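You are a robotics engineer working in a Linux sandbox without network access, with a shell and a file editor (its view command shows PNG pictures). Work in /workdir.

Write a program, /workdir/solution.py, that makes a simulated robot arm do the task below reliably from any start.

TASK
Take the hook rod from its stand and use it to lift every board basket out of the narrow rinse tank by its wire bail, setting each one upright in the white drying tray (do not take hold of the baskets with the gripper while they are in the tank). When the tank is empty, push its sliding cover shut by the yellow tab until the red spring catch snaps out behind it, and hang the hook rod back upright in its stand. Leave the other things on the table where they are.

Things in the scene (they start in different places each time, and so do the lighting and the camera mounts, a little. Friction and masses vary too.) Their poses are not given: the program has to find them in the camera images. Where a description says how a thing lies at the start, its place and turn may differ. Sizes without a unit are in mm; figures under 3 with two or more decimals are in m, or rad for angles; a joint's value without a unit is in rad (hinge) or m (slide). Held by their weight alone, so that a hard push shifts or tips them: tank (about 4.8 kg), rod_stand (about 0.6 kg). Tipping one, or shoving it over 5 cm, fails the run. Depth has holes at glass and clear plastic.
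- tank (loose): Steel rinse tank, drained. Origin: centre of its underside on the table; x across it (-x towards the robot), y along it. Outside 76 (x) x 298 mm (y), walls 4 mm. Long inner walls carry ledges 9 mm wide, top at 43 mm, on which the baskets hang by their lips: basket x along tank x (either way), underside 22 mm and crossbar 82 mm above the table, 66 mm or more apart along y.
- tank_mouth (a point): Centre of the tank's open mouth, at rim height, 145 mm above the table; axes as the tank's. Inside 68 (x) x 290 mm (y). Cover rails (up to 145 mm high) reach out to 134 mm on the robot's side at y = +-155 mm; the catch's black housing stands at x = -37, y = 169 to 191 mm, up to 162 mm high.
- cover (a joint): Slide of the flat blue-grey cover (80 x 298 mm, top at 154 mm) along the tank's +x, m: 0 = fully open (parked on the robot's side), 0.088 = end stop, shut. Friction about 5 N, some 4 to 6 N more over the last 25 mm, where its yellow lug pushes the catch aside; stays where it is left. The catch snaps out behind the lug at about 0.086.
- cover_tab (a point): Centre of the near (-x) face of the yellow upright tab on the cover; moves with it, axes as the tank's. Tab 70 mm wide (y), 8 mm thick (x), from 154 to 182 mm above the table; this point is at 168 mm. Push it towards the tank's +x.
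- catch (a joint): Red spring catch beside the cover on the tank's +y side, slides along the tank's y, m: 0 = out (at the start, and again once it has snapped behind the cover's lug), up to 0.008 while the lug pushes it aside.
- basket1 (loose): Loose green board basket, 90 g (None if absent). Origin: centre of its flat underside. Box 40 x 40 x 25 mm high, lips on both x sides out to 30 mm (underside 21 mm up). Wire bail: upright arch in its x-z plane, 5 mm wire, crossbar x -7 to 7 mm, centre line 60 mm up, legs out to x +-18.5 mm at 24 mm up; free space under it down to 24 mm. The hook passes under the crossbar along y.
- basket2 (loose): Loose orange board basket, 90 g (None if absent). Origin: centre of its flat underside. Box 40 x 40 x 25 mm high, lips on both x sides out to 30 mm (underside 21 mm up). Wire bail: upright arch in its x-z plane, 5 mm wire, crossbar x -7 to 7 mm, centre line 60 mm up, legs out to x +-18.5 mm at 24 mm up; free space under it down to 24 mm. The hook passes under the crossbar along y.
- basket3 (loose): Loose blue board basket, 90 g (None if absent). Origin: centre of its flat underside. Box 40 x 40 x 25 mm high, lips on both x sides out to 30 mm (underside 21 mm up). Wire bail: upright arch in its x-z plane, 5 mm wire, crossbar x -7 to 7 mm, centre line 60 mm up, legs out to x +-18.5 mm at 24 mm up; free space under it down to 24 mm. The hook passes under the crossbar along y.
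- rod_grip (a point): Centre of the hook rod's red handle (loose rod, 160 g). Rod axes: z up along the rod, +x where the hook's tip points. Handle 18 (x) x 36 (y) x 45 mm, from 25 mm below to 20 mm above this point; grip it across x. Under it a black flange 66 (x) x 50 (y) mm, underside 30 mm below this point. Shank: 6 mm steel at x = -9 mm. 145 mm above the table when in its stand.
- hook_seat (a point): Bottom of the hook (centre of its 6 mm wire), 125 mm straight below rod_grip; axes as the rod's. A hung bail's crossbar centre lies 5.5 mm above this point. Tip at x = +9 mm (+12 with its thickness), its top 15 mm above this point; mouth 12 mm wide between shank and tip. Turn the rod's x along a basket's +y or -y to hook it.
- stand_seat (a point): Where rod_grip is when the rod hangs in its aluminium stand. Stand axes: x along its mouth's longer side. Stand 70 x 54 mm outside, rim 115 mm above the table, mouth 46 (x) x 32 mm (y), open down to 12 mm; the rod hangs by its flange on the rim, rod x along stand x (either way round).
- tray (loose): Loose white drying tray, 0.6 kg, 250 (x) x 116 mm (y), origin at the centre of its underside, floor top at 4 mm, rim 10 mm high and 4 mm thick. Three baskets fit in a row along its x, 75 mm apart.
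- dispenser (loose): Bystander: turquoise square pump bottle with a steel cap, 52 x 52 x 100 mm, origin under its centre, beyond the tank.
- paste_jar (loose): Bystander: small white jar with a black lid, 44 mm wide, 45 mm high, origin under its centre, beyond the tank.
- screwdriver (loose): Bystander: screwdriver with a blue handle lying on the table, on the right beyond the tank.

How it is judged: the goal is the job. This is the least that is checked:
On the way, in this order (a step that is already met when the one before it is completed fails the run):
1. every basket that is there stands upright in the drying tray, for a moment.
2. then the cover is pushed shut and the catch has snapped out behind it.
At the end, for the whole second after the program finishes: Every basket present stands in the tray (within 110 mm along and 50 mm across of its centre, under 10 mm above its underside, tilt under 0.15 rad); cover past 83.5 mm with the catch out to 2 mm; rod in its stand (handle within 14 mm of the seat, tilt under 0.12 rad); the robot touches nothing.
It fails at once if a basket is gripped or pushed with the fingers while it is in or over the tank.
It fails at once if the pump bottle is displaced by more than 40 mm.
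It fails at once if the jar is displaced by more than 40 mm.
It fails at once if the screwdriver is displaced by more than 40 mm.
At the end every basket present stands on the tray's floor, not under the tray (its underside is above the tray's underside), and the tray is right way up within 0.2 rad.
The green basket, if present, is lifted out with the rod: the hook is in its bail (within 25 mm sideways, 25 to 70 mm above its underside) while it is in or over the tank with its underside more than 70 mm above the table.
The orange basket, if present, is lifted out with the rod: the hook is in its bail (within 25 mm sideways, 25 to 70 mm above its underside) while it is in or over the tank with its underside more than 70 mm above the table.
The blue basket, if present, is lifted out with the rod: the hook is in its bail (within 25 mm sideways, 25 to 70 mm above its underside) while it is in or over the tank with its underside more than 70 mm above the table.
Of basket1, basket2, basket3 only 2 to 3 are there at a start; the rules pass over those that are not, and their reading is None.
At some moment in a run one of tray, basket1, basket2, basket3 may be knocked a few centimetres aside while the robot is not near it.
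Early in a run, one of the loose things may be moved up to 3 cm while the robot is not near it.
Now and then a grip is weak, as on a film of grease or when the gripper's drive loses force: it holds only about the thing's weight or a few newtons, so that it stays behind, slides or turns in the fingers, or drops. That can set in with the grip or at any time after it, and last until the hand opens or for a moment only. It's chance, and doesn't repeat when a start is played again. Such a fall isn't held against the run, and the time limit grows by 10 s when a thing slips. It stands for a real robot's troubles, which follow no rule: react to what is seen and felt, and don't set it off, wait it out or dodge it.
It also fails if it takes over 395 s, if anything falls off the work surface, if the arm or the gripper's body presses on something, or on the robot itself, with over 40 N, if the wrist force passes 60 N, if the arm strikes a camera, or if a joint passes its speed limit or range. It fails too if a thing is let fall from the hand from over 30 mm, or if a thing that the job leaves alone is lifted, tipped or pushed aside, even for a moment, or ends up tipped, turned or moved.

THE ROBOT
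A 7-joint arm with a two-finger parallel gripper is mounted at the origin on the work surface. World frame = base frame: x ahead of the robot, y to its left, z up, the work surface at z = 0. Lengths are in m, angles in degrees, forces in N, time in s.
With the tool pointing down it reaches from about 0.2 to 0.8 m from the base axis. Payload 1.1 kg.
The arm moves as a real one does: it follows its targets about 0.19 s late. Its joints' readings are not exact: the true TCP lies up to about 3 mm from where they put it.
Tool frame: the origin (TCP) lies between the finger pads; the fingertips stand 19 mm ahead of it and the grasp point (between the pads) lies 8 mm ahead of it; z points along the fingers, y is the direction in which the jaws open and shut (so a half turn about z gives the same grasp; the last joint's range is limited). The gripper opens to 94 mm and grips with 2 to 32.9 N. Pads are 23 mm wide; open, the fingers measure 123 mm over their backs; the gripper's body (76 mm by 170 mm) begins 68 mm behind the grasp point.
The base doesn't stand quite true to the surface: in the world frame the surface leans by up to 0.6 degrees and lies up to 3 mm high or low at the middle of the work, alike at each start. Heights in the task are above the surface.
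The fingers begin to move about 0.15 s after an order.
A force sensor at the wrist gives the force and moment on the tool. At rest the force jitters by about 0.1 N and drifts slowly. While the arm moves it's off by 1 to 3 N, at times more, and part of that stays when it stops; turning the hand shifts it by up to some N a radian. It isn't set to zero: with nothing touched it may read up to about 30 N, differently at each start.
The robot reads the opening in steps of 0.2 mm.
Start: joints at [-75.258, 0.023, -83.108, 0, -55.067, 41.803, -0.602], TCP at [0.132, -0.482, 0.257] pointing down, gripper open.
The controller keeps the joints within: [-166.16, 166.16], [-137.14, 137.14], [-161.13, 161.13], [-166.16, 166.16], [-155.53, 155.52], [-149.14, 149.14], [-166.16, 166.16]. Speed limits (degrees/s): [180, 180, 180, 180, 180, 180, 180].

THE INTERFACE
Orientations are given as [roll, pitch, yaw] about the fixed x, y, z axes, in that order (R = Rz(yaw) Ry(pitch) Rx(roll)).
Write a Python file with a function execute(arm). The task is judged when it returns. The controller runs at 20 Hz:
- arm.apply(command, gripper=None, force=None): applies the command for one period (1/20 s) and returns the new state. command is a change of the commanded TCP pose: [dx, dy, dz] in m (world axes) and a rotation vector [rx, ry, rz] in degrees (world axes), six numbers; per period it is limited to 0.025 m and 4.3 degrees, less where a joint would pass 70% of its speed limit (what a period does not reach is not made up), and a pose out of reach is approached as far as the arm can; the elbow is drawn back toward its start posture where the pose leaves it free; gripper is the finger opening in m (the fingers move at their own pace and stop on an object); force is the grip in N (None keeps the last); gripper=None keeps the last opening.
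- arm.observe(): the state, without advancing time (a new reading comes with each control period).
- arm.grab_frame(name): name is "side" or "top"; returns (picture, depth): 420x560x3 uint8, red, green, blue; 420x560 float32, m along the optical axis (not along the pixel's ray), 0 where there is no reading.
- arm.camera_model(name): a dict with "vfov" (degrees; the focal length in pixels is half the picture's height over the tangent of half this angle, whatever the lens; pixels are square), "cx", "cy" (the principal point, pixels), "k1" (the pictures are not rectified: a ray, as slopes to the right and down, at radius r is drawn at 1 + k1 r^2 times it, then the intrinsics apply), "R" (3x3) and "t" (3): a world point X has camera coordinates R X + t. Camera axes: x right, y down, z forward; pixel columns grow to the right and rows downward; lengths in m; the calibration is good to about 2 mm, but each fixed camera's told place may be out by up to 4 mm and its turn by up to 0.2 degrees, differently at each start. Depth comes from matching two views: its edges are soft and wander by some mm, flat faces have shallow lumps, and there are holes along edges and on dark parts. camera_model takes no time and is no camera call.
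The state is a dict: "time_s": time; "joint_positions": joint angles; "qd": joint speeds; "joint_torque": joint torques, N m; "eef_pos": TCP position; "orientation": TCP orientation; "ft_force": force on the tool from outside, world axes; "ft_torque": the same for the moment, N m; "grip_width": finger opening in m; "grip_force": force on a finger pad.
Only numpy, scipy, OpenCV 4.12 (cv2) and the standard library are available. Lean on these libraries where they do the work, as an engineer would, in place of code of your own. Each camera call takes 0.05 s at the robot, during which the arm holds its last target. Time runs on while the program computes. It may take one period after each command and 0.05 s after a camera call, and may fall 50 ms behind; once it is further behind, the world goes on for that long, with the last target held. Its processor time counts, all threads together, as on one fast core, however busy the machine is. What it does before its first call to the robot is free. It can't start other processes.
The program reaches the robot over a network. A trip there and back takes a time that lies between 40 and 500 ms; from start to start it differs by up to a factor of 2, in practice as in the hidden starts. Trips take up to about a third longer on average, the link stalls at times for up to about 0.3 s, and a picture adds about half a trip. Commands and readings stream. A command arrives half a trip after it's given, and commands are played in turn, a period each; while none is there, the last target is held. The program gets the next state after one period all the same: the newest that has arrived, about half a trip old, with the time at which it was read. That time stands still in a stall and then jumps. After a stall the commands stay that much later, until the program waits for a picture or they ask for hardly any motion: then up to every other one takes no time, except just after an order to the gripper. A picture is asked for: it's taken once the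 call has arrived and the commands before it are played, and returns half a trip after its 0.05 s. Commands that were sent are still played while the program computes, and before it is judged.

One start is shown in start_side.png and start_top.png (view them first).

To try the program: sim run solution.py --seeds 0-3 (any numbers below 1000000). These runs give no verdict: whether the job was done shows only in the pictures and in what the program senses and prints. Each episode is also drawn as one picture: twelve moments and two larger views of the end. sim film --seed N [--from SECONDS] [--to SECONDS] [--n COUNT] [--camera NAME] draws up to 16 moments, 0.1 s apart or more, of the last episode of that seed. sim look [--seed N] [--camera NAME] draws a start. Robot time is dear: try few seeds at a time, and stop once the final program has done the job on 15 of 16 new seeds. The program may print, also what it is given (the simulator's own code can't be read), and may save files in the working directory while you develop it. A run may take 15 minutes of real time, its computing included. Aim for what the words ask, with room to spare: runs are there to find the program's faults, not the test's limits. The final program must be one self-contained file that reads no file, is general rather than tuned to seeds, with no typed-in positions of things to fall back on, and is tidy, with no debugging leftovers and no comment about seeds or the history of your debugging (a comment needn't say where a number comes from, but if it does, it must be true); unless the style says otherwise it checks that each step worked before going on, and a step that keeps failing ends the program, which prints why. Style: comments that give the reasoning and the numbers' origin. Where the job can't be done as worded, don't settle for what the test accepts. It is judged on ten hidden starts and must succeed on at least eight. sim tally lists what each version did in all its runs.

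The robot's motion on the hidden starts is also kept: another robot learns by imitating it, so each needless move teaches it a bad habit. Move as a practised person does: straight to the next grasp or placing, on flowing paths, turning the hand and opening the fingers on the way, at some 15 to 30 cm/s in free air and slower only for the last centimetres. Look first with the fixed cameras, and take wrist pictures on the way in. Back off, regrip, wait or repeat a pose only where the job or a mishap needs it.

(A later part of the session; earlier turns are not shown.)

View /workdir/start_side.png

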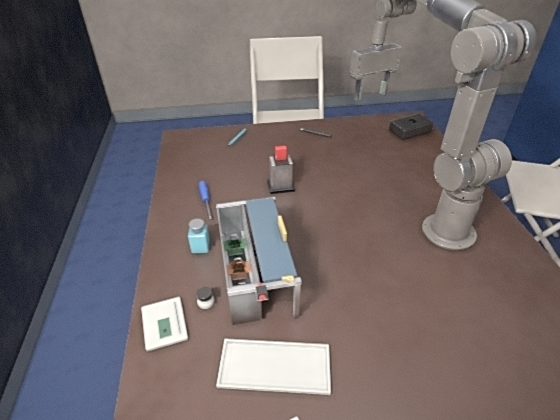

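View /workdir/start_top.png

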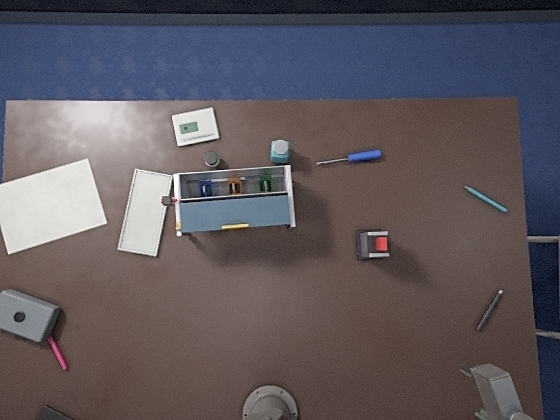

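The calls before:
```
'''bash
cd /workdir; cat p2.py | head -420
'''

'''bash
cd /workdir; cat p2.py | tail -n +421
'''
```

```text


# ---------------------------------------------------------------- the arm

PERIOD = 0.05
FAST, CARRY, NEAR, FINE = 0.27, 0.2, 0.08, 0.05  # m/s
TURN_RATE = 1.2  # rad/s, under the controller's 4.3 degrees a period
FULL_GRIP = 32.9


class Hand:
    """Streams smooth paths, given in the table frame, and watches the grip."""

    def __init__(self, arm, lean, origin):
        self.arm, self.lean, self.origin = arm, lean, origin
        self.state = arm.observe()
        self.target, self.turn = self.pose(), self.rotation()  # commands are changes: count from here
        self.holding = False
        self.weakened = False  # the pad force has fallen since this flag was cleared
        self.was_firm = True

    def rotation(self):
        return self.lean.inv() * Rotation.from_euler("xyz", self.state["orientation"], degrees=True)

    def pose(self):
        R = self.rotation().as_matrix()
        return np.r_[self.lean.inv().apply(self.state["eef_pos"] - self.origin),
                     np.arctan2(R[0, 1], -R[1, 1]) % (2 * np.pi), np.arctan2(R[2, 0], -R[2, 2])]

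    def force(self):
        return np.array(self.state["ft_force"])

    def firm(self):
        return self.state["grip_force"] > 0.6 * FULL_GRIP

    def feel(self, state):
        self.state = state
        if self.holding:
            if state["grip_width"] < 0.012:  # the handle is 18 mm at its thinnest
                self.holding = False
                raise Dropped
            self.weakened |= self.was_firm and not self.firm()
            self.was_firm = self.firm()

    def step(self, pose, gripper=None, force=None):
        turn = hand_rotation(pose)
        command = np.r_[self.lean.apply(pose[:3] - self.target[:3]),
                        self.lean.apply((turn * self.turn.inv()).as_rotvec(degrees=True))]
        self.target, self.turn = np.array(pose), turn
        self.feel(self.arm.apply(command, gripper, force))

    def path(self, legs):
        """One pose per period along (pose, speed) legs.

        A 0.45 s smoothing window makes starts and stops gentle and rounds each corner
        by about a twentieth of a second's travel, so slow corners stay sharp.
        """
        poses, times = [self.target], [0.0]
        for pose, speed in legs:
            way = pose - poses[-1]
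            times.append(times[-1] + max(np.linalg.norm(way[:3]) / speed, np.linalg.norm(way[3:]) / TURN_RATE, 1e-3))
            poses.append(pose)
        clock = np.arange(-7, times[-1] / PERIOD + 9) * PERIOD
        window = np.hanning(11)[1:-1] / 5
        return np.transpose([np.convolve(np.interp(clock, times, c), window, "valid") for c in np.transpose(poses)])

    def move(self, legs, gripper=None, stop=None):
        """Follow the legs; False if stop() ended the move early."""
        for pose in self.path(legs):
            self.step(pose, gripper)
            gripper = None
            if stop is not None and stop():
                return False
        return True

    def wait(self, seconds, gripper=None, force=None, until=None):
        for _ in range(round(seconds / PERIOD)):
            self.step(self.target, gripper, force)
            gripper = force = None
            if until is not None and until():
                break

    def grip(self):
        self.wait(0.1)  # with the fingers' own delay, this lets the lagging arm arrive
        self.wait(2.5, 0.0, FULL_GRIP, lambda: self.state["grip_force"] > 2 or self.state["grip_width"] < 0.01)
        self.wait(0.1)
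        self.holding, self.weakened, self.was_firm = True, False, True
        self.feel(self.state)

    def release(self, opening):
        self.holding = False
        self.wait(0.1)
        self.wait(2.5, opening, until=lambda: self.state["grip_width"] > opening - 0.02)


# ---------------------------------------------------------------- the job

GRIP_ABOVE = 0.002  # TCP above rod_grip: the fingertips stay 8 mm off the flange
ROD_REACH = 0.125 + GRIP_ABOVE  # TCP to hook seat
CLEAR = 0.205  # anything carried passes the tallest thing, the 182 mm tab, at this height
HANGING = 0.0545  # hook seat above a hung basket's underside
THREAD = 0.035  # the same while threading: midway between box (28 mm) and crossbar (42.5 mm)
BEFORE = 0.025  # seat short of the crossbar while the hook goes down: 10 mm to spare
BEYOND = 0.004  # seat past the crossbar when the shank touches it
OPENING = 0.05  # clears the handle by 16 mm a side
BEARING = 25  # N; adds half the tank's weight
TRIES = 4
AROUND_COVER = grid(np.arange(-70, 151, 20) * MM, np.arange(-190, 191, 20) * MM, 0.15)
AROUND_STAND = grid(np.arange(-50, 51, 10) * MM, np.arange(-50, 51, 10) * MM, 0.115)
AROUND_BASKET = grid(np.arange(-50, 51, 10) * MM, np.arange(-50, 51, 10) * MM, 0.03)


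class Job:
    def __init__(self, arm):
        self.arm = arm
        self.cams = [Camera(arm.camera_model(name)) for name in ("top", "side")]
        frames = [arm.grab_frame(name) for name in ("top", "side")]
        lean, origin, self.cover = align_cameras(self.cams, frames)
        self.hand = Hand(arm, lean, origin)
        self.top, self.side = self.first_top, self.first_side = [View(c, *f) for c, f in zip(self.cams, frames)]
        self.tank = find_tank(self.top, self.cover)
        self.knobs = []  # every sighting before the push: any one of them may be spoilt by the red handle
        self.tray = find_tray(self.top)
        self.stand = self.grasp = None
        self.shut = self.pushed = False
        self.clear_view = True  # the last pictures were taken with the arm out of the way
        self.baskets = {}  # colour: (tank, hook, tray, table, toppled or unseen; last pose)
        for name in COLOURS:
            pose = basket_in_tank(self.top, self.tank, name)
            if pose is not None:
                self.baskets[name] = ("tank", pose)
        if self.tray is None or not self.baskets:
            raise Failed("the tray or the baskets are not to be seen")
        self.facing = None  # in the stand, the tip points along the jaw axis of this yaw
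        self.twist = 0.0  # from the jaw axis to the hook's tip
        self.slide = self.shift = self.tilt = 0.0  # of the rod in the fingers
        self.loose = False  # the grip is not to be trusted until the rod has been re-seated
        self.suspect = False  # a slip was seen, but against a background that can mislead
        self.tries, self.misses = {}, 0

    def attempt(self, what, most=TRIES):
        self.tries[what] = self.tries.get(what, 0) + 1
        if self.tries[what] > most:
            raise Failed(f"could not {what} in {most} tries")
        print(f"{self.hand.state['time_s']:5.1f} s: {what}")

    def named(self, *places):
        return [name for name, (where, _) in self.baskets.items() if where in places]

    def missing(self):
        """Baskets unaccounted for. While the tank is being emptied, the arm may well hide some."""
        return [] if self.named("tank", "hook") else self.named("unseen", "toppled")

    def only_rod_left(self):
        return self.shut and len(self.named("tray")) == len(self.baskets)

    # ---- looking

    def look(self, top=True):
        """The top camera goes first: the arm settles meanwhile, and only the side
        camera has to see the rod."""
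        if top:
            self.top = View(self.cams[0], *self.arm.grab_frame("top"))
        self.side = View(self.cams[1], *self.arm.grab_frame("side"))
        self.hand.feel(self.arm.observe())

    def survey(self):
        """Bring the poses up to date; what the arm hides keeps its last pose."""
        if not self.pushed:
            self.follow_tank()
            if (knob := find_knob(self.side, self.tank)) is not None:
                self.knobs.append(knob)
        tray = find_tray(self.top, self.tray)
        if tray is not None:
            self.tray = tray
        if self.hand.holding:
            self.locate_stand()
        seat = self.hand.pose()[:3] + self.hand_to_seat(self.hand.target)
        hung = basket_on_hook(self.side, seat) if self.hand.holding else None
        for name, (where, pose) in self.baskets.items():
            if name == hung:
                where = "hook"
            elif not self.pushed and (seen := basket_in_tank(self.top, self.tank, name)) is not None:
                where, pose = "tank", seen
            elif (seen := basket_outside(self.top, self.first_top, name, pose[2])) is not None:
                pose, upright = seen
                # Within the rim's inner faces, give or take the fit's 3 mm and 0.1 rad.
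                inside = any(np.all(abs(local(self.tray, place(pose + [0, 0, a], BASKET_BOX))) < [0.124, 0.057])
                             for a in (-0.1, 0, 0.1))
                where = "toppled" if not upright else "tray" if inside else "table"
            elif where != "tank" or not self.top.hidden(place(pose, AROUND_BASKET)):
                where = "unseen"
            self.baskets[name] = (where, pose)

    def follow_tank(self):
        """If the tank has been moved, its cover shows it, and the baskets have gone along."""
        near = None if self.top.hidden(place(self.cover, AROUND_COVER)) else spot_cover([self.top])
        cover = None if near is None else find_cover(self.top, near)
        if cover is not None and abs(place(cover, COVER_TOP) - place(self.cover, COVER_TOP)).max() > 0.005:
            def along(pose):
                return np.r_[place(cover, np.r_[local(self.cover, pose), 0])[:2], cover[2]]

            self.baskets.update({name: ("tank", along(self.baskets[name][1])) for name in self.named("tank")})
            self.tank, self.cover = along(self.tank), cover

    def locate_stand(self):
        """The top camera places it better; the side camera stands in until that has seen it."""
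        for view in [self.top] if self.stand is not None else [self.top, self.side]:
            if not view.hidden(place([*self.grasp[:2], 0], AROUND_STAND)):
                stand = find_stand(view, self.grasp)
                if stand is not None:
                    self.stand = stand
                    return

    def stand_back(self):
        """Draw the arm in towards its base, where it hides nothing, and look."""
        hand = self.hand
        xy = 0.28 * hand.target[:2] / np.linalg.norm(hand.target[:2])
        goal = hand_at(xy, 0.33, easy_yaw(hand.target[3], xy), -self.tilt if hand.holding else 0)
        hand.move(self.route(goal, ROD_REACH + HANGING if hand.holding else 0.03))
        self.take_stock()
        self.clear_view = True

    def beside_tray(self, pose):
        """The nearest pose along y from which the arm does not hide the tray. The wrist,
        0.3 m above the TCP, is seen to reach 0.14 m to the right of it and 0.08 m to the left."""
        eye = self.top.cam.eye
        edges = place(self.tray, TRAY_TOP)[:, 1] - eye[1]
        scale = 1 - (pose[2] + 0.3) / eye[2]
        left, right = eye[1] + (edges.max() + 0.02) * scale + 0.14, eye[1] + (edges.min() - 0.02) * scale - 0.08
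        y = max(pose[1], left) if self.tray[1] < self.tank[1] else min(pose[1], right)
        return np.r_[pose[0], y, pose[2:]]

    def rod_axes(self, pose, twist):
        """The rod's axes with the hand at this pose, before any tilt in the fingers."""
        return hand_rotation(pose).as_matrix() @ np.diag([1, -1, -1]) @ rot_z(twist - np.pi / 2)

    def hand_to_seat(self, pose):
        hand = hand_rotation(pose)
        return hand.apply([self.shift, 0, GRIP_ABOVE]) + (0.125 + self.slide) * hand.apply(
            [np.sin(self.tilt), 0, np.cos(self.tilt)])

    def rod_fits(self, twist, tilts):
        pose = self.hand.pose()
        R = hand_rotation(pose).as_matrix()
        upright = self.rod_axes(pose + [0, 0, 0, 0, self.tilt], twist)
        return rod_in_hand(self.side, self.first_side, pose[:3] + GRIP_ABOVE * R[:, 2], upright, R[:, 1], tilts)

    def check_rod(self):
        """Has the rod slid or turned in the fingers? Unmoved, the match wanders by 5 mm."""
        # Shift along the pads and tilt show only when the camera looks along the jaws.
        along_pads = self.side.cam.R[0, :2] @ rot_z(self.hand.target[3])[:2, 0]
        edge_on = abs(along_pads) > 0.8
        fits = self.rod_fits(self.twist, range(-24, 25, 3) if edge_on else [0])
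        best, usual = [f[np.argmax(f[:, 0])] for f in (fits, fits[(fits[:, 1] < 0.006) & (fits[:, 3] == 0)])]
        bare = np.linalg.norm(self.hand.target[:2] - self.viewing_pose()[:2]) < 0.01
        margin = 0.06 if bare or self.hand.weakened else 0.12  # clutter behind the wire can fake a match
        moved = best[0] > max(usual[0] + margin, 0.2)
        score, slide, shift, tilt = best if moved else usual
        self.slide, self.tilt = slide if moved else 0.0, self.tilt + tilt
        if edge_on and score > 0.2:  # less, and the rod was not really made out
            self.shift = (shift - np.clip(shift, -MM, MM)) * along_pads  # the first mm is noise
        self.suspect = (self.suspect or moved) and not bare
        self.loose |= (moved and bare) or not self.hand.firm()
        self.hand.weakened = False

    def take_stock(self):
        self.look()
        self.clear_view = False
        if self.hand.holding:
            self.check_rod()
        self.survey()

    # ---- paths

    def hook_at(self, xy, z, yaw, ahead=0.0):
        """Hand pose that holds the rod upright with its seat at xy, z, then moved ahead
        the way its tip points."""
        pose = hand_at(xy[:2] + ahead * jaw_axis(yaw + self.twist), z, yaw, -self.tilt)
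        pose[:3] -= self.hand_to_seat(pose)
        return pose

    def route(self, goal, below, speed=FAST, start=None):
        """Legs to the goal that keep the load, which ends this far below the TCP, over
        everything on the way: a string pulled taut over the obstacles. Where start or goal
        lies among them, the path leaves or arrives vertically."""
        start = self.hand.target if start is None else start
        share = np.linspace(0, 1, 41)
        poses = start + share[:, None] * (goal - start)
        x, y = local(self.tank, poses).T
        tab = local(self.tank, self.cover)[0] - 0.036
        room = 0.06  # a basket's half diagonal, and what the smoothing takes off corners
        tops = np.select([(abs(x - tab) < room) & (abs(y) < 0.035 + room),
                          (abs(x + 0.048) < 0.086 + room) & (abs(y - 0.015) < 0.18 + room),
                          np.linalg.norm(poses[:, :2] - self.grasp[:2], axis=1) < 0.035 + room],
                         [0.182, 0.162, 0.115], 0.067)  # tab, tank with its catch, stand; else a bail
        heights = np.maximum(poses[:, 2], tops + 0.025 + below)
        corners = [0]
        while corners[-1] < 40:
            i = corners[-1]
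            slopes = (heights[i + 1:] - heights[i]) / (share[i + 1:] - share[i])
            corners.append(40 - int(np.argmax(slopes[::-1] > slopes.max() - 1e-6)))
        poses[:, 2] = heights
        return [(poses[0], min(speed, CARRY))] + [(pose, speed) for pose in poses[corners[1:]]] + [(goal, CARRY)]

    def rise(self, z):
        """The leg that takes the hand straight up to z, unless it is higher already."""
        pose = self.hand.target.copy()
        pose[2] = max(pose[2], z)
        return [(pose, CARRY)]

    def unless_weakened(self, height):
        """A stop for a descent to be broken off if the grip has weakened, unless the
        TCP has been below this height: then it is safer to finish the stroke."""
        lowest = [np.inf]

        def stop():
            lowest[0] = min(lowest[0], self.hand.target[2])
            return self.hand.weakened and lowest[0] > height
        return stop

    # ---- the rod and its stand

    def fetch_rod(self, rod):
        """Draw the rod from its stand. If the grip is felt to weaken while the hook is still
        in there, put it back and grip afresh."""
        self.attempt("take the rod", 8)
        hand = self.hand
        yaw = easy_yaw(rod[2] + np.pi / 2, rod)
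        first_time = self.grasp is None
        self.grasp = hand_at(rod, SEAT + GRIP_ABOVE, yaw)
        legs = [(hand_at(rod, 0.24, yaw), CARRY)]
        if np.linalg.norm(hand.target[:2] - rod[:2]) > 0.05:
            legs = self.rise(0.25) + [(hand_at(rod, 0.27, yaw), FAST)] + legs
        if first_time:
            hand.move(legs, OPENING)
            legs = []
            if self.rod_has_moved():
                self.stand_back()
                return
        hand.move(legs + [(hand_at(rod, 0.175, yaw), CARRY), (self.grasp, NEAR)], OPENING)
        self.slide = self.shift = self.tilt = 0.0
        self.loose = self.suspect = False

        shown = self.viewing_pose()
        if self.facing is None:
            shown = self.profile_pose(shown, yaw)
        else:
            self.twist = 0.0 if np.cos(self.facing - yaw) > 0 else np.pi
        lift = [(hand_at(rod, 0.16, yaw), FINE), (hand_at(rod, 0.29, yaw), CARRY), (shown, FAST)]
        hand.grip()
        while not hand.move(lift, stop=lambda: hand.weakened and hand.target[2] < 0.26):
            self.attempt("take the rod", 8)
            # The rod may have slid: a light grip lets the rim push it back up the pads. From higher
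            # up it may have slid right out, and that must be known before the fingers go down.
            hand.wait(0.8 if hand.target[2] > self.grasp[2] + 0.02 else PERIOD, force=10)
            self.seat_rod([], self.grasp)
            hand.grip()

        self.look()
        self.clear_view = False
        if self.facing is None and not self.read_facing():  # against the plain blue cover the wire shows best
            hand.move([(self.profile_pose(place(self.tank, [-0.085, 0.08, 0]), hand.target[3]), FAST)])
            self.look(top=False)
            self.read_facing()
        self.check_rod()
        self.survey()
        if self.facing is None and abs(wrap(yaw - self.tank[2], np.pi)) > np.pi / 4:
            # Gripped a quarter turn from how it is used, the cameras' error does not
            # drop out, and only a look along the jaws shows how far.
            self.inspect_rod()

    def rod_has_moved(self):
        """Early on, the stand may be moved while the arm is on its way. One camera alone
        can be 10 mm out along its line of sight, so it is compared with itself."""
        before = find_hanging_rod(self.side)
        self.look(top=False)
        now = find_hanging_rod(self.side)
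        return before is not None and now is not None and np.linalg.norm((now - before)[:2]) > 0.008

    def inspect_rod(self):
        """Measure afresh how the rod sits in the fingers."""
        below = ROD_REACH + self.slide
        self.slide = self.tilt = 0.0
        self.hand.move(self.route(self.viewing_pose(), below))
        self.take_stock()

    def viewing_pose(self):
        """Between stand and tank, where the side camera sees the rod along the jaws and
        against bare table, and the top camera sees tank and tray."""
        xy = place(self.tank, [-0.15, 0.22 * np.sign(local(self.tank, self.grasp)[1]), 0])
        return hand_at(xy, CLEAR + ROD_REACH, np.pi + self.tank[2], -self.tilt)

    def profile_pose(self, xy, yaw):
        """The stand hides which way the hook points: turned 60 degrees or more from the
        side camera's line of sight, it shows in profile."""
        sight = self.side.cam.eye[:2] - xy[:2]
        edge_on = easy_yaw(np.arctan2(sight[1], sight[0]) + np.pi / 2, xy)
        off = yaw - edge_on
        return hand_at(xy, CLEAR + ROD_REACH, edge_on + np.copysign(np.clip(abs(off), np.pi / 3, np.pi / 2), off))

    def read_facing(self):
        """Decide which way the tip points; False if it was a close call."""
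        along, against = [self.rod_fits(twist, [0])[:, 0].max() for twist in (0, np.pi)]
        self.twist = 0.0 if along > against else np.pi
        return abs(along - against) > 0.04  # a clear view gives about 0.1

    def seat_rod(self, approach, seated):
        """Lower the rod onto the stand's rim and let go."""
        hand = self.hand
        if approach or hand.target[2] > seated[2] + 0.015:
            approach = approach + [(seated + [0, 0, 0.015, 0, 0], 0.15)]
        hand.move(approach + [(seated, FINE)])
        hand.release(OPENING)

    def hang_rod(self, xy, yaw):
        over = self.route(self.hook_at(xy, 0.135, yaw), ROD_REACH + self.slide)
        inside = [(self.hook_at(xy, 0.10, yaw), NEAR)]  # past the rim, at 0.115
        self.seat_rod(over + inside, self.hook_at(xy, SEAT - 0.125 + 0.002, yaw))
        self.facing = None if self.misses else yaw + self.twist  # a miss casts doubt on it
```

```text
        self.hand.move([(hand_at(xy, 0.25, yaw), CARRY)])
        self.take_stock()

    def reseat_rod(self):
        """Put a loose rod back as it was taken, to grip it afresh."""
        self.attempt("re-seat the rod")
        moved = self.stand is not None and np.linalg.norm(self.stand[:2] - self.grasp[:2]) > 0.006
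        self.hang_rod(self.stand if moved else self.grasp, self.grasp[3])

    def put_rod_away(self):
        self.attempt("hang the rod")
        if not self.loose:
            self.shift = 0.0  # in a firm grip this is mostly the cameras' error, which does not turn with the hand
        # Rod x along stand x, by the shorter turn as long as the last joint has room.
        yaws = easy_yaw(self.stand[2] + np.pi / 2, self.stand) + np.array([-np.pi, 0, np.pi])
        yaws = yaws[abs(yaws - np.pi - np.arctan2(self.stand[1], self.stand[0])) < np.radians(150)]
        self.hang_rod(self.stand, yaws[np.argmin(abs(yaws - self.hand.target[3]))])

    # ---- the baskets

    def threading(self, name):
        """Hand poses for hooking the named basket: where the hook comes in from above, where
        it is down before the bail, where it points straight at it, and where it is under it."""
        where, pose = self.baskets[name]
        yaw = easy_yaw(pose[2], pose)
        tip = np.r_[jaw_axis(yaw + self.twist), 0]
        if where != "tank":  # here there is room to allow for a less certain pose
            lean, underside = resting(pose, self.tray)
            ahead = lean[:, 1] * np.sign(lean[:, 1] @ tip)
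            middle = underside + THREAD * lean[:, 2] + (0.025 * lean[:, 2] @ tip) * ahead
            seats = middle + np.outer([-BEFORE - 0.012, BEYOND + 0.006], ahead)
            before, under = [self.hook_at(seat, seat[2], yaw) for seat in seats]
            return before + [0, 0, 0.06, 0, 0], before, before, under

        # Near an end wall the hook goes down turned, its tip on the bail's middle line and its
        # shank, 18 mm from the tip, on the side away from the cover; it straightens down there.
        low = 0.022 + THREAD
        room = 0.145 + (pose[:2] - self.tank[:2]) @ tip[:2]
        shank = min(BEFORE + 0.009, room - 0.008)
        turn = np.arccos(np.clip((shank - 0.013) / 0.018, 0, 1))
        tip_at = pose[:2] - (shank - 0.018 * np.cos(turn)) * tip[:2]
        before = self.hook_at(tip_at, low, yaw + turn * np.sign(tip @ rot_z(self.tank[2])[:, 1]), -0.009)
        entry = before + np.r_[max(shank + 0.02 - room, 0) * tip[:2], 0.07, 0, 0]  # 17 mm clear of the rim
        return entry, before, self.hook_at(pose, low, yaw, 0.009 - shank), self.hook_at(pose, low, yaw, BEYOND)

    def lift_basket(self, name):
        """Thread the bail, lift, and carry on to above the tray; the look there shows if it hangs."""
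        self.attempt(f"hook the {name} basket", 5)
        entry, before, aimed, under = self.threading(name)
        above, hooked = before + [0, 0, 0.04, 0, 0], under + [0, 0, 0.035, 0, 0]
        slot, yaw = self.free_slot(name)
        legs = self.route(entry, ROD_REACH)
        legs += [(above, 0.15), (before, NEAR), (aimed, FINE), (under, FINE), (hooked, FINE)]
        legs += self.route(self.hook_at(slot, 0.21, yaw), ROD_REACH + HANGING, CARRY, hooked)
        lifted = self.hand.move(legs, stop=self.unless_weakened(above[2]))
        if lifted:
            self.baskets[name] = ("unseen", self.baskets[name][1])
        else:
            self.hand.move(self.rise(CLEAR + ROD_REACH))
        self.take_stock()
        where, pose = self.baskets[name]
        if lifted and where in ("unseen", "toppled"):
            # Standing nowhere, it may hang after all. Setting down an empty hook does no
            # harm; taking a loaded one back into the tank does.
            self.baskets[name] = ("hook", pose)
        elif lifted and where == "tank":
            self.misses += 1
            self.loose |= self.misses % 2 == 0  # the rod may not be where it is thought to be

    def free_slot(self, name):
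        """Where in the tray the named basket goes: (xy, hand yaw).

        The end places are filled first, 80 mm out, which leaves room between them even
        if a basket is knocked; the lips need 60 mm.
        """
        tray = np.r_[self.tray[:2], wrap(self.tray[2], np.pi)]
        others = np.reshape([local(tray, self.baskets[n][1])
                             for n in self.named("tray", "table", "unseen") if n != name], (-1, 2))
        row = [0.08, -0.08, 0.0] if len(self.baskets) > 2 else [0.045, -0.045]
        spots = grid(np.arange(-90, 91, 5) * MM, np.arange(-24, 25, 4) * MM, 0).reshape(-1, 3)
        gap = np.max(abs(spots[:, None, :2] - others) - [0.06, 0.05], 2).min(1, initial=0.012)
        detour = np.min([np.linalg.norm(spots - [x, 0, 0], axis=1) + 0.001 * i for i, x in enumerate(row)], 0)
        return place(tray, spots[np.argmax(gap - 0.1 * detour)]), np.pi + tray[2]

    def set_down(self, name):
        """Lower until the bail is slack, draw the hook out backwards and make for the next job."""
        self.attempt(f"set the {name} basket down")
        slot, yaw = self.free_slot(name)
        low = 0.004 + THREAD
        free = self.hook_at(slot, low + 0.025, yaw, -BEFORE - 0.005)
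        if self.named("tank", "table") or self.loose or self.shut:
            # Stop beside the tank, where the arm leaves it in view.
            x, y = local(self.tank, slot)
            onward = self.hook_at(place(self.tank, [0.75 * x, np.clip(y, -0.26, 0.26), 0]), 0.19, np.pi + self.tank[2])
        else:
            onward = self.beside_tray(self.hook_at(self.at_tab(-0.02, 0), CLEAR, np.pi + self.tank[2]))
        legs = [(self.hook_at(slot, self.hand.target[2] - ROD_REACH - self.slide, yaw), CARRY),
                (self.hook_at(slot, low + 0.045, yaw), CARRY),
                (self.hook_at(slot, low, yaw), 0.06),
                (self.hook_at(slot, low, yaw, -BEFORE - 0.005), 0.06),
                (free, NEAR)] + self.route(onward, ROD_REACH, start=free)
        if self.hand.move(legs, stop=self.unless_weakened(legs[1][0][2])):
            self.baskets[name] = ("unseen", np.r_[slot[:2], yaw])
        else:
            self.hand.move(self.rise(CLEAR + ROD_REACH))
        self.take_stock()

    # ---- the cover

    def at_tab(self, travel, above):
        """Hand pose with the shank on the tab's face and the flange this far above its top,
        the cover this far on from where it is. The rod leans 0.1 rad to keep the hook
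        off the tank's wall."""
        face = place(self.tank, [local(self.tank, self.cover)[0] + travel - 0.040, 0, 0])
        pose = hand_at(face, 0.182 + above, np.pi + self.tank[2], 0.1 - self.tilt)
        pose[:3] -= hand_rotation(pose).apply([self.shift - 0.003, 0, GRIP_ABOVE + 0.030 + self.slide])
        return pose

    def shut_cover(self):
        """Push the cover to its stop, counting the way from where the tab is felt.

        On a slippery table the tank gives way at 8 N, before the catch does. So for the
        last stretch the flange bears on the tab's top and weighs the tank down.
        """
        self.attempt("shut the cover")
        hand = self.hand
        self.pushed = True
        way = -local(self.tank, self.cover)[0]
        along = rot_z(self.tank[2])[:, 0]
        tab = self.at_tab(0, 0)[:3]
        legs = self.route(self.at_tab(-0.02, 0.008), ROD_REACH) + [
            (self.at_tab(max(way - 0.045, 0.002), 0.005), FINE),
            (self.at_tab(max(way - 0.030, 0.002), -0.003), 0.025),
            (self.at_tab(way + 0.003, -0.003), 0.015)]
        poses = list(hand.path(legs))
        poses += poses[-1:] * 8  # under load the arm is slow over the last millimetres
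        unloaded, met, lead, sink = [hand.force()], None, 0.0, 0.0
        for pose in poses:
            off, load = hand.pose()[:3] - tab, hand.force() - np.median(unloaded[-10:], 0)
            if off @ along < -0.01 or off[2] > 0.02:
                unloaded.append(hand.force())
            elif met is None and load @ along < -2.5 and load[2] < 5:  # half the cover's friction
                met = np.clip(off @ along - 0.0015, -0.008, 0.008)  # readings are 2.5 mm apart
            lead += np.clip((met or 0) - lead, -0.3 * MM, 0.3 * MM)
            if pose[2] < tab[2]:  # the arm gives 0.3 mm a newton: this makes up the lack in about a second
                sink += np.clip((BEARING - load[2]) * 0.3, -5, 7) * MM * PERIOD
            hand.step(pose + np.r_[lead * along - sink * UP, 0, 0])
            if hand.weakened:
                break
        eased = np.r_[hand.target[:2], max(hand.target[2], tab[2] + 0.004), hand.target[3:]]
        clear = eased + np.r_[0.015 * UP - 0.035 * along, 0, 0]
        hand.move([(eased, FINE), (clear, NEAR)] + self.route(self.viewing_pose(), ROD_REACH, start=clear))
        self.take_stock()
        self.check_cover()

    def check_cover(self):
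        """Shut means the cover is home and the catch out again: in the last 8 mm before
        that, the lug would still hold the catch and its knob some 6 mm aside."""
        cover = find_cover(self.side, self.tank)
        if cover is None and (near := spot_cover([self.side, self.top])) is not None:
            cover = find_cover(self.side, near)
        knob = find_knob(self.side, self.tank)
        if cover is None or knob is None or not self.knobs:
            if self.clear_view:
                raise Failed("the cover or its catch is not to be seen")
            self.stand_back()
            self.check_cover()
            return
        slid, aside = knob - np.median(self.knobs, 0)
        self.tank[:2] = place(self.tank, [slid, 0, 0])[:2]
        self.cover = np.r_[place(self.tank, [local(self.tank, cover)[0], 0, 0])[:2], self.tank[2]]
        short = -local(self.tank, cover)[0]
        self.shut = (short < 0.001 and aside < 0.006) or (short < 0.004 and aside < 0.003)  # glints move the knob 3 mm

    # ---- what to do next

    def recover(self):
        """The rod has left the fingers: get clear of it and see where it has got to."""
        print(f"{self.hand.state['time_s']:5.1f} s: the rod has slipped out")
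        self.facing = None
        self.hand.move(self.rise(0.25), OPENING)
        self.stand_back()

    def with_empty_hand(self):
        """Fetch the rod, unless all is done: then return True."""
        rod = find_hanging_rod(self.top)
        if rod is None or self.top.hidden(place(rod, 1.3 * HANDLE + SEAT * UP)):
            rod = find_hanging_rod(self.side)  # second best: far off, it makes out the handle's yaw badly
        if rod is not None and self.only_rod_left() and self.stand is not None:
            if np.linalg.norm(rod[:2] - self.stand[:2]) < 0.011:  # 14 mm are allowed, less the fits' error
                return True
        if not self.clear_view:  # a half-hidden handle is placed too badly to reach for
            self.stand_back()
        elif rod is None:
            raise Failed("the rod is neither in the hand nor upright in its stand")
        elif self.missing():
            raise Failed(f"the {self.missing()[0]} basket has fallen over or is lost")
        else:
            self.fetch_rod(rod)
        return False

    def with_rod(self):
        hand = self.hand
        waiting = self.named("tank") or self.named("table")
        if self.named("hook"):
            self.set_down(self.named("hook")[0])
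        elif self.suspect:
            self.attempt("check the rod for a slip", 6)
            self.inspect_rod()
        elif self.loose and not self.only_rod_left():
            self.reseat_rod()
        elif self.missing() and not self.clear_view:
            self.stand_back()
        elif waiting:
            self.lift_basket(min(waiting, key=lambda n: np.linalg.norm(self.baskets[n][1][:2] - hand.target[:2])))
        elif self.missing():
            raise Failed(f"the {self.missing()[0]} basket has fallen over or is lost")
        elif not self.shut:
            self.shut_cover()
        elif self.stand is not None:
            self.put_rod_away()
        elif not self.clear_view:
            self.stand_back()
        else:
            raise Failed("the stand is not to be seen")

    def run(self):
        """Each step ends with a look, and the next is chosen from what was seen."""
        while True:
            try:
                if self.hand.holding:
                    self.with_rod()
                elif self.with_empty_hand():
                    return
            except Dropped:
                self.recover()


def execute(arm):
    try:
        Job(arm).run()
        print("Done: baskets in the tray, cover latched, rod in its stand.")
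    except Failed as why:
        print(f"Stopped: {why}.")
```

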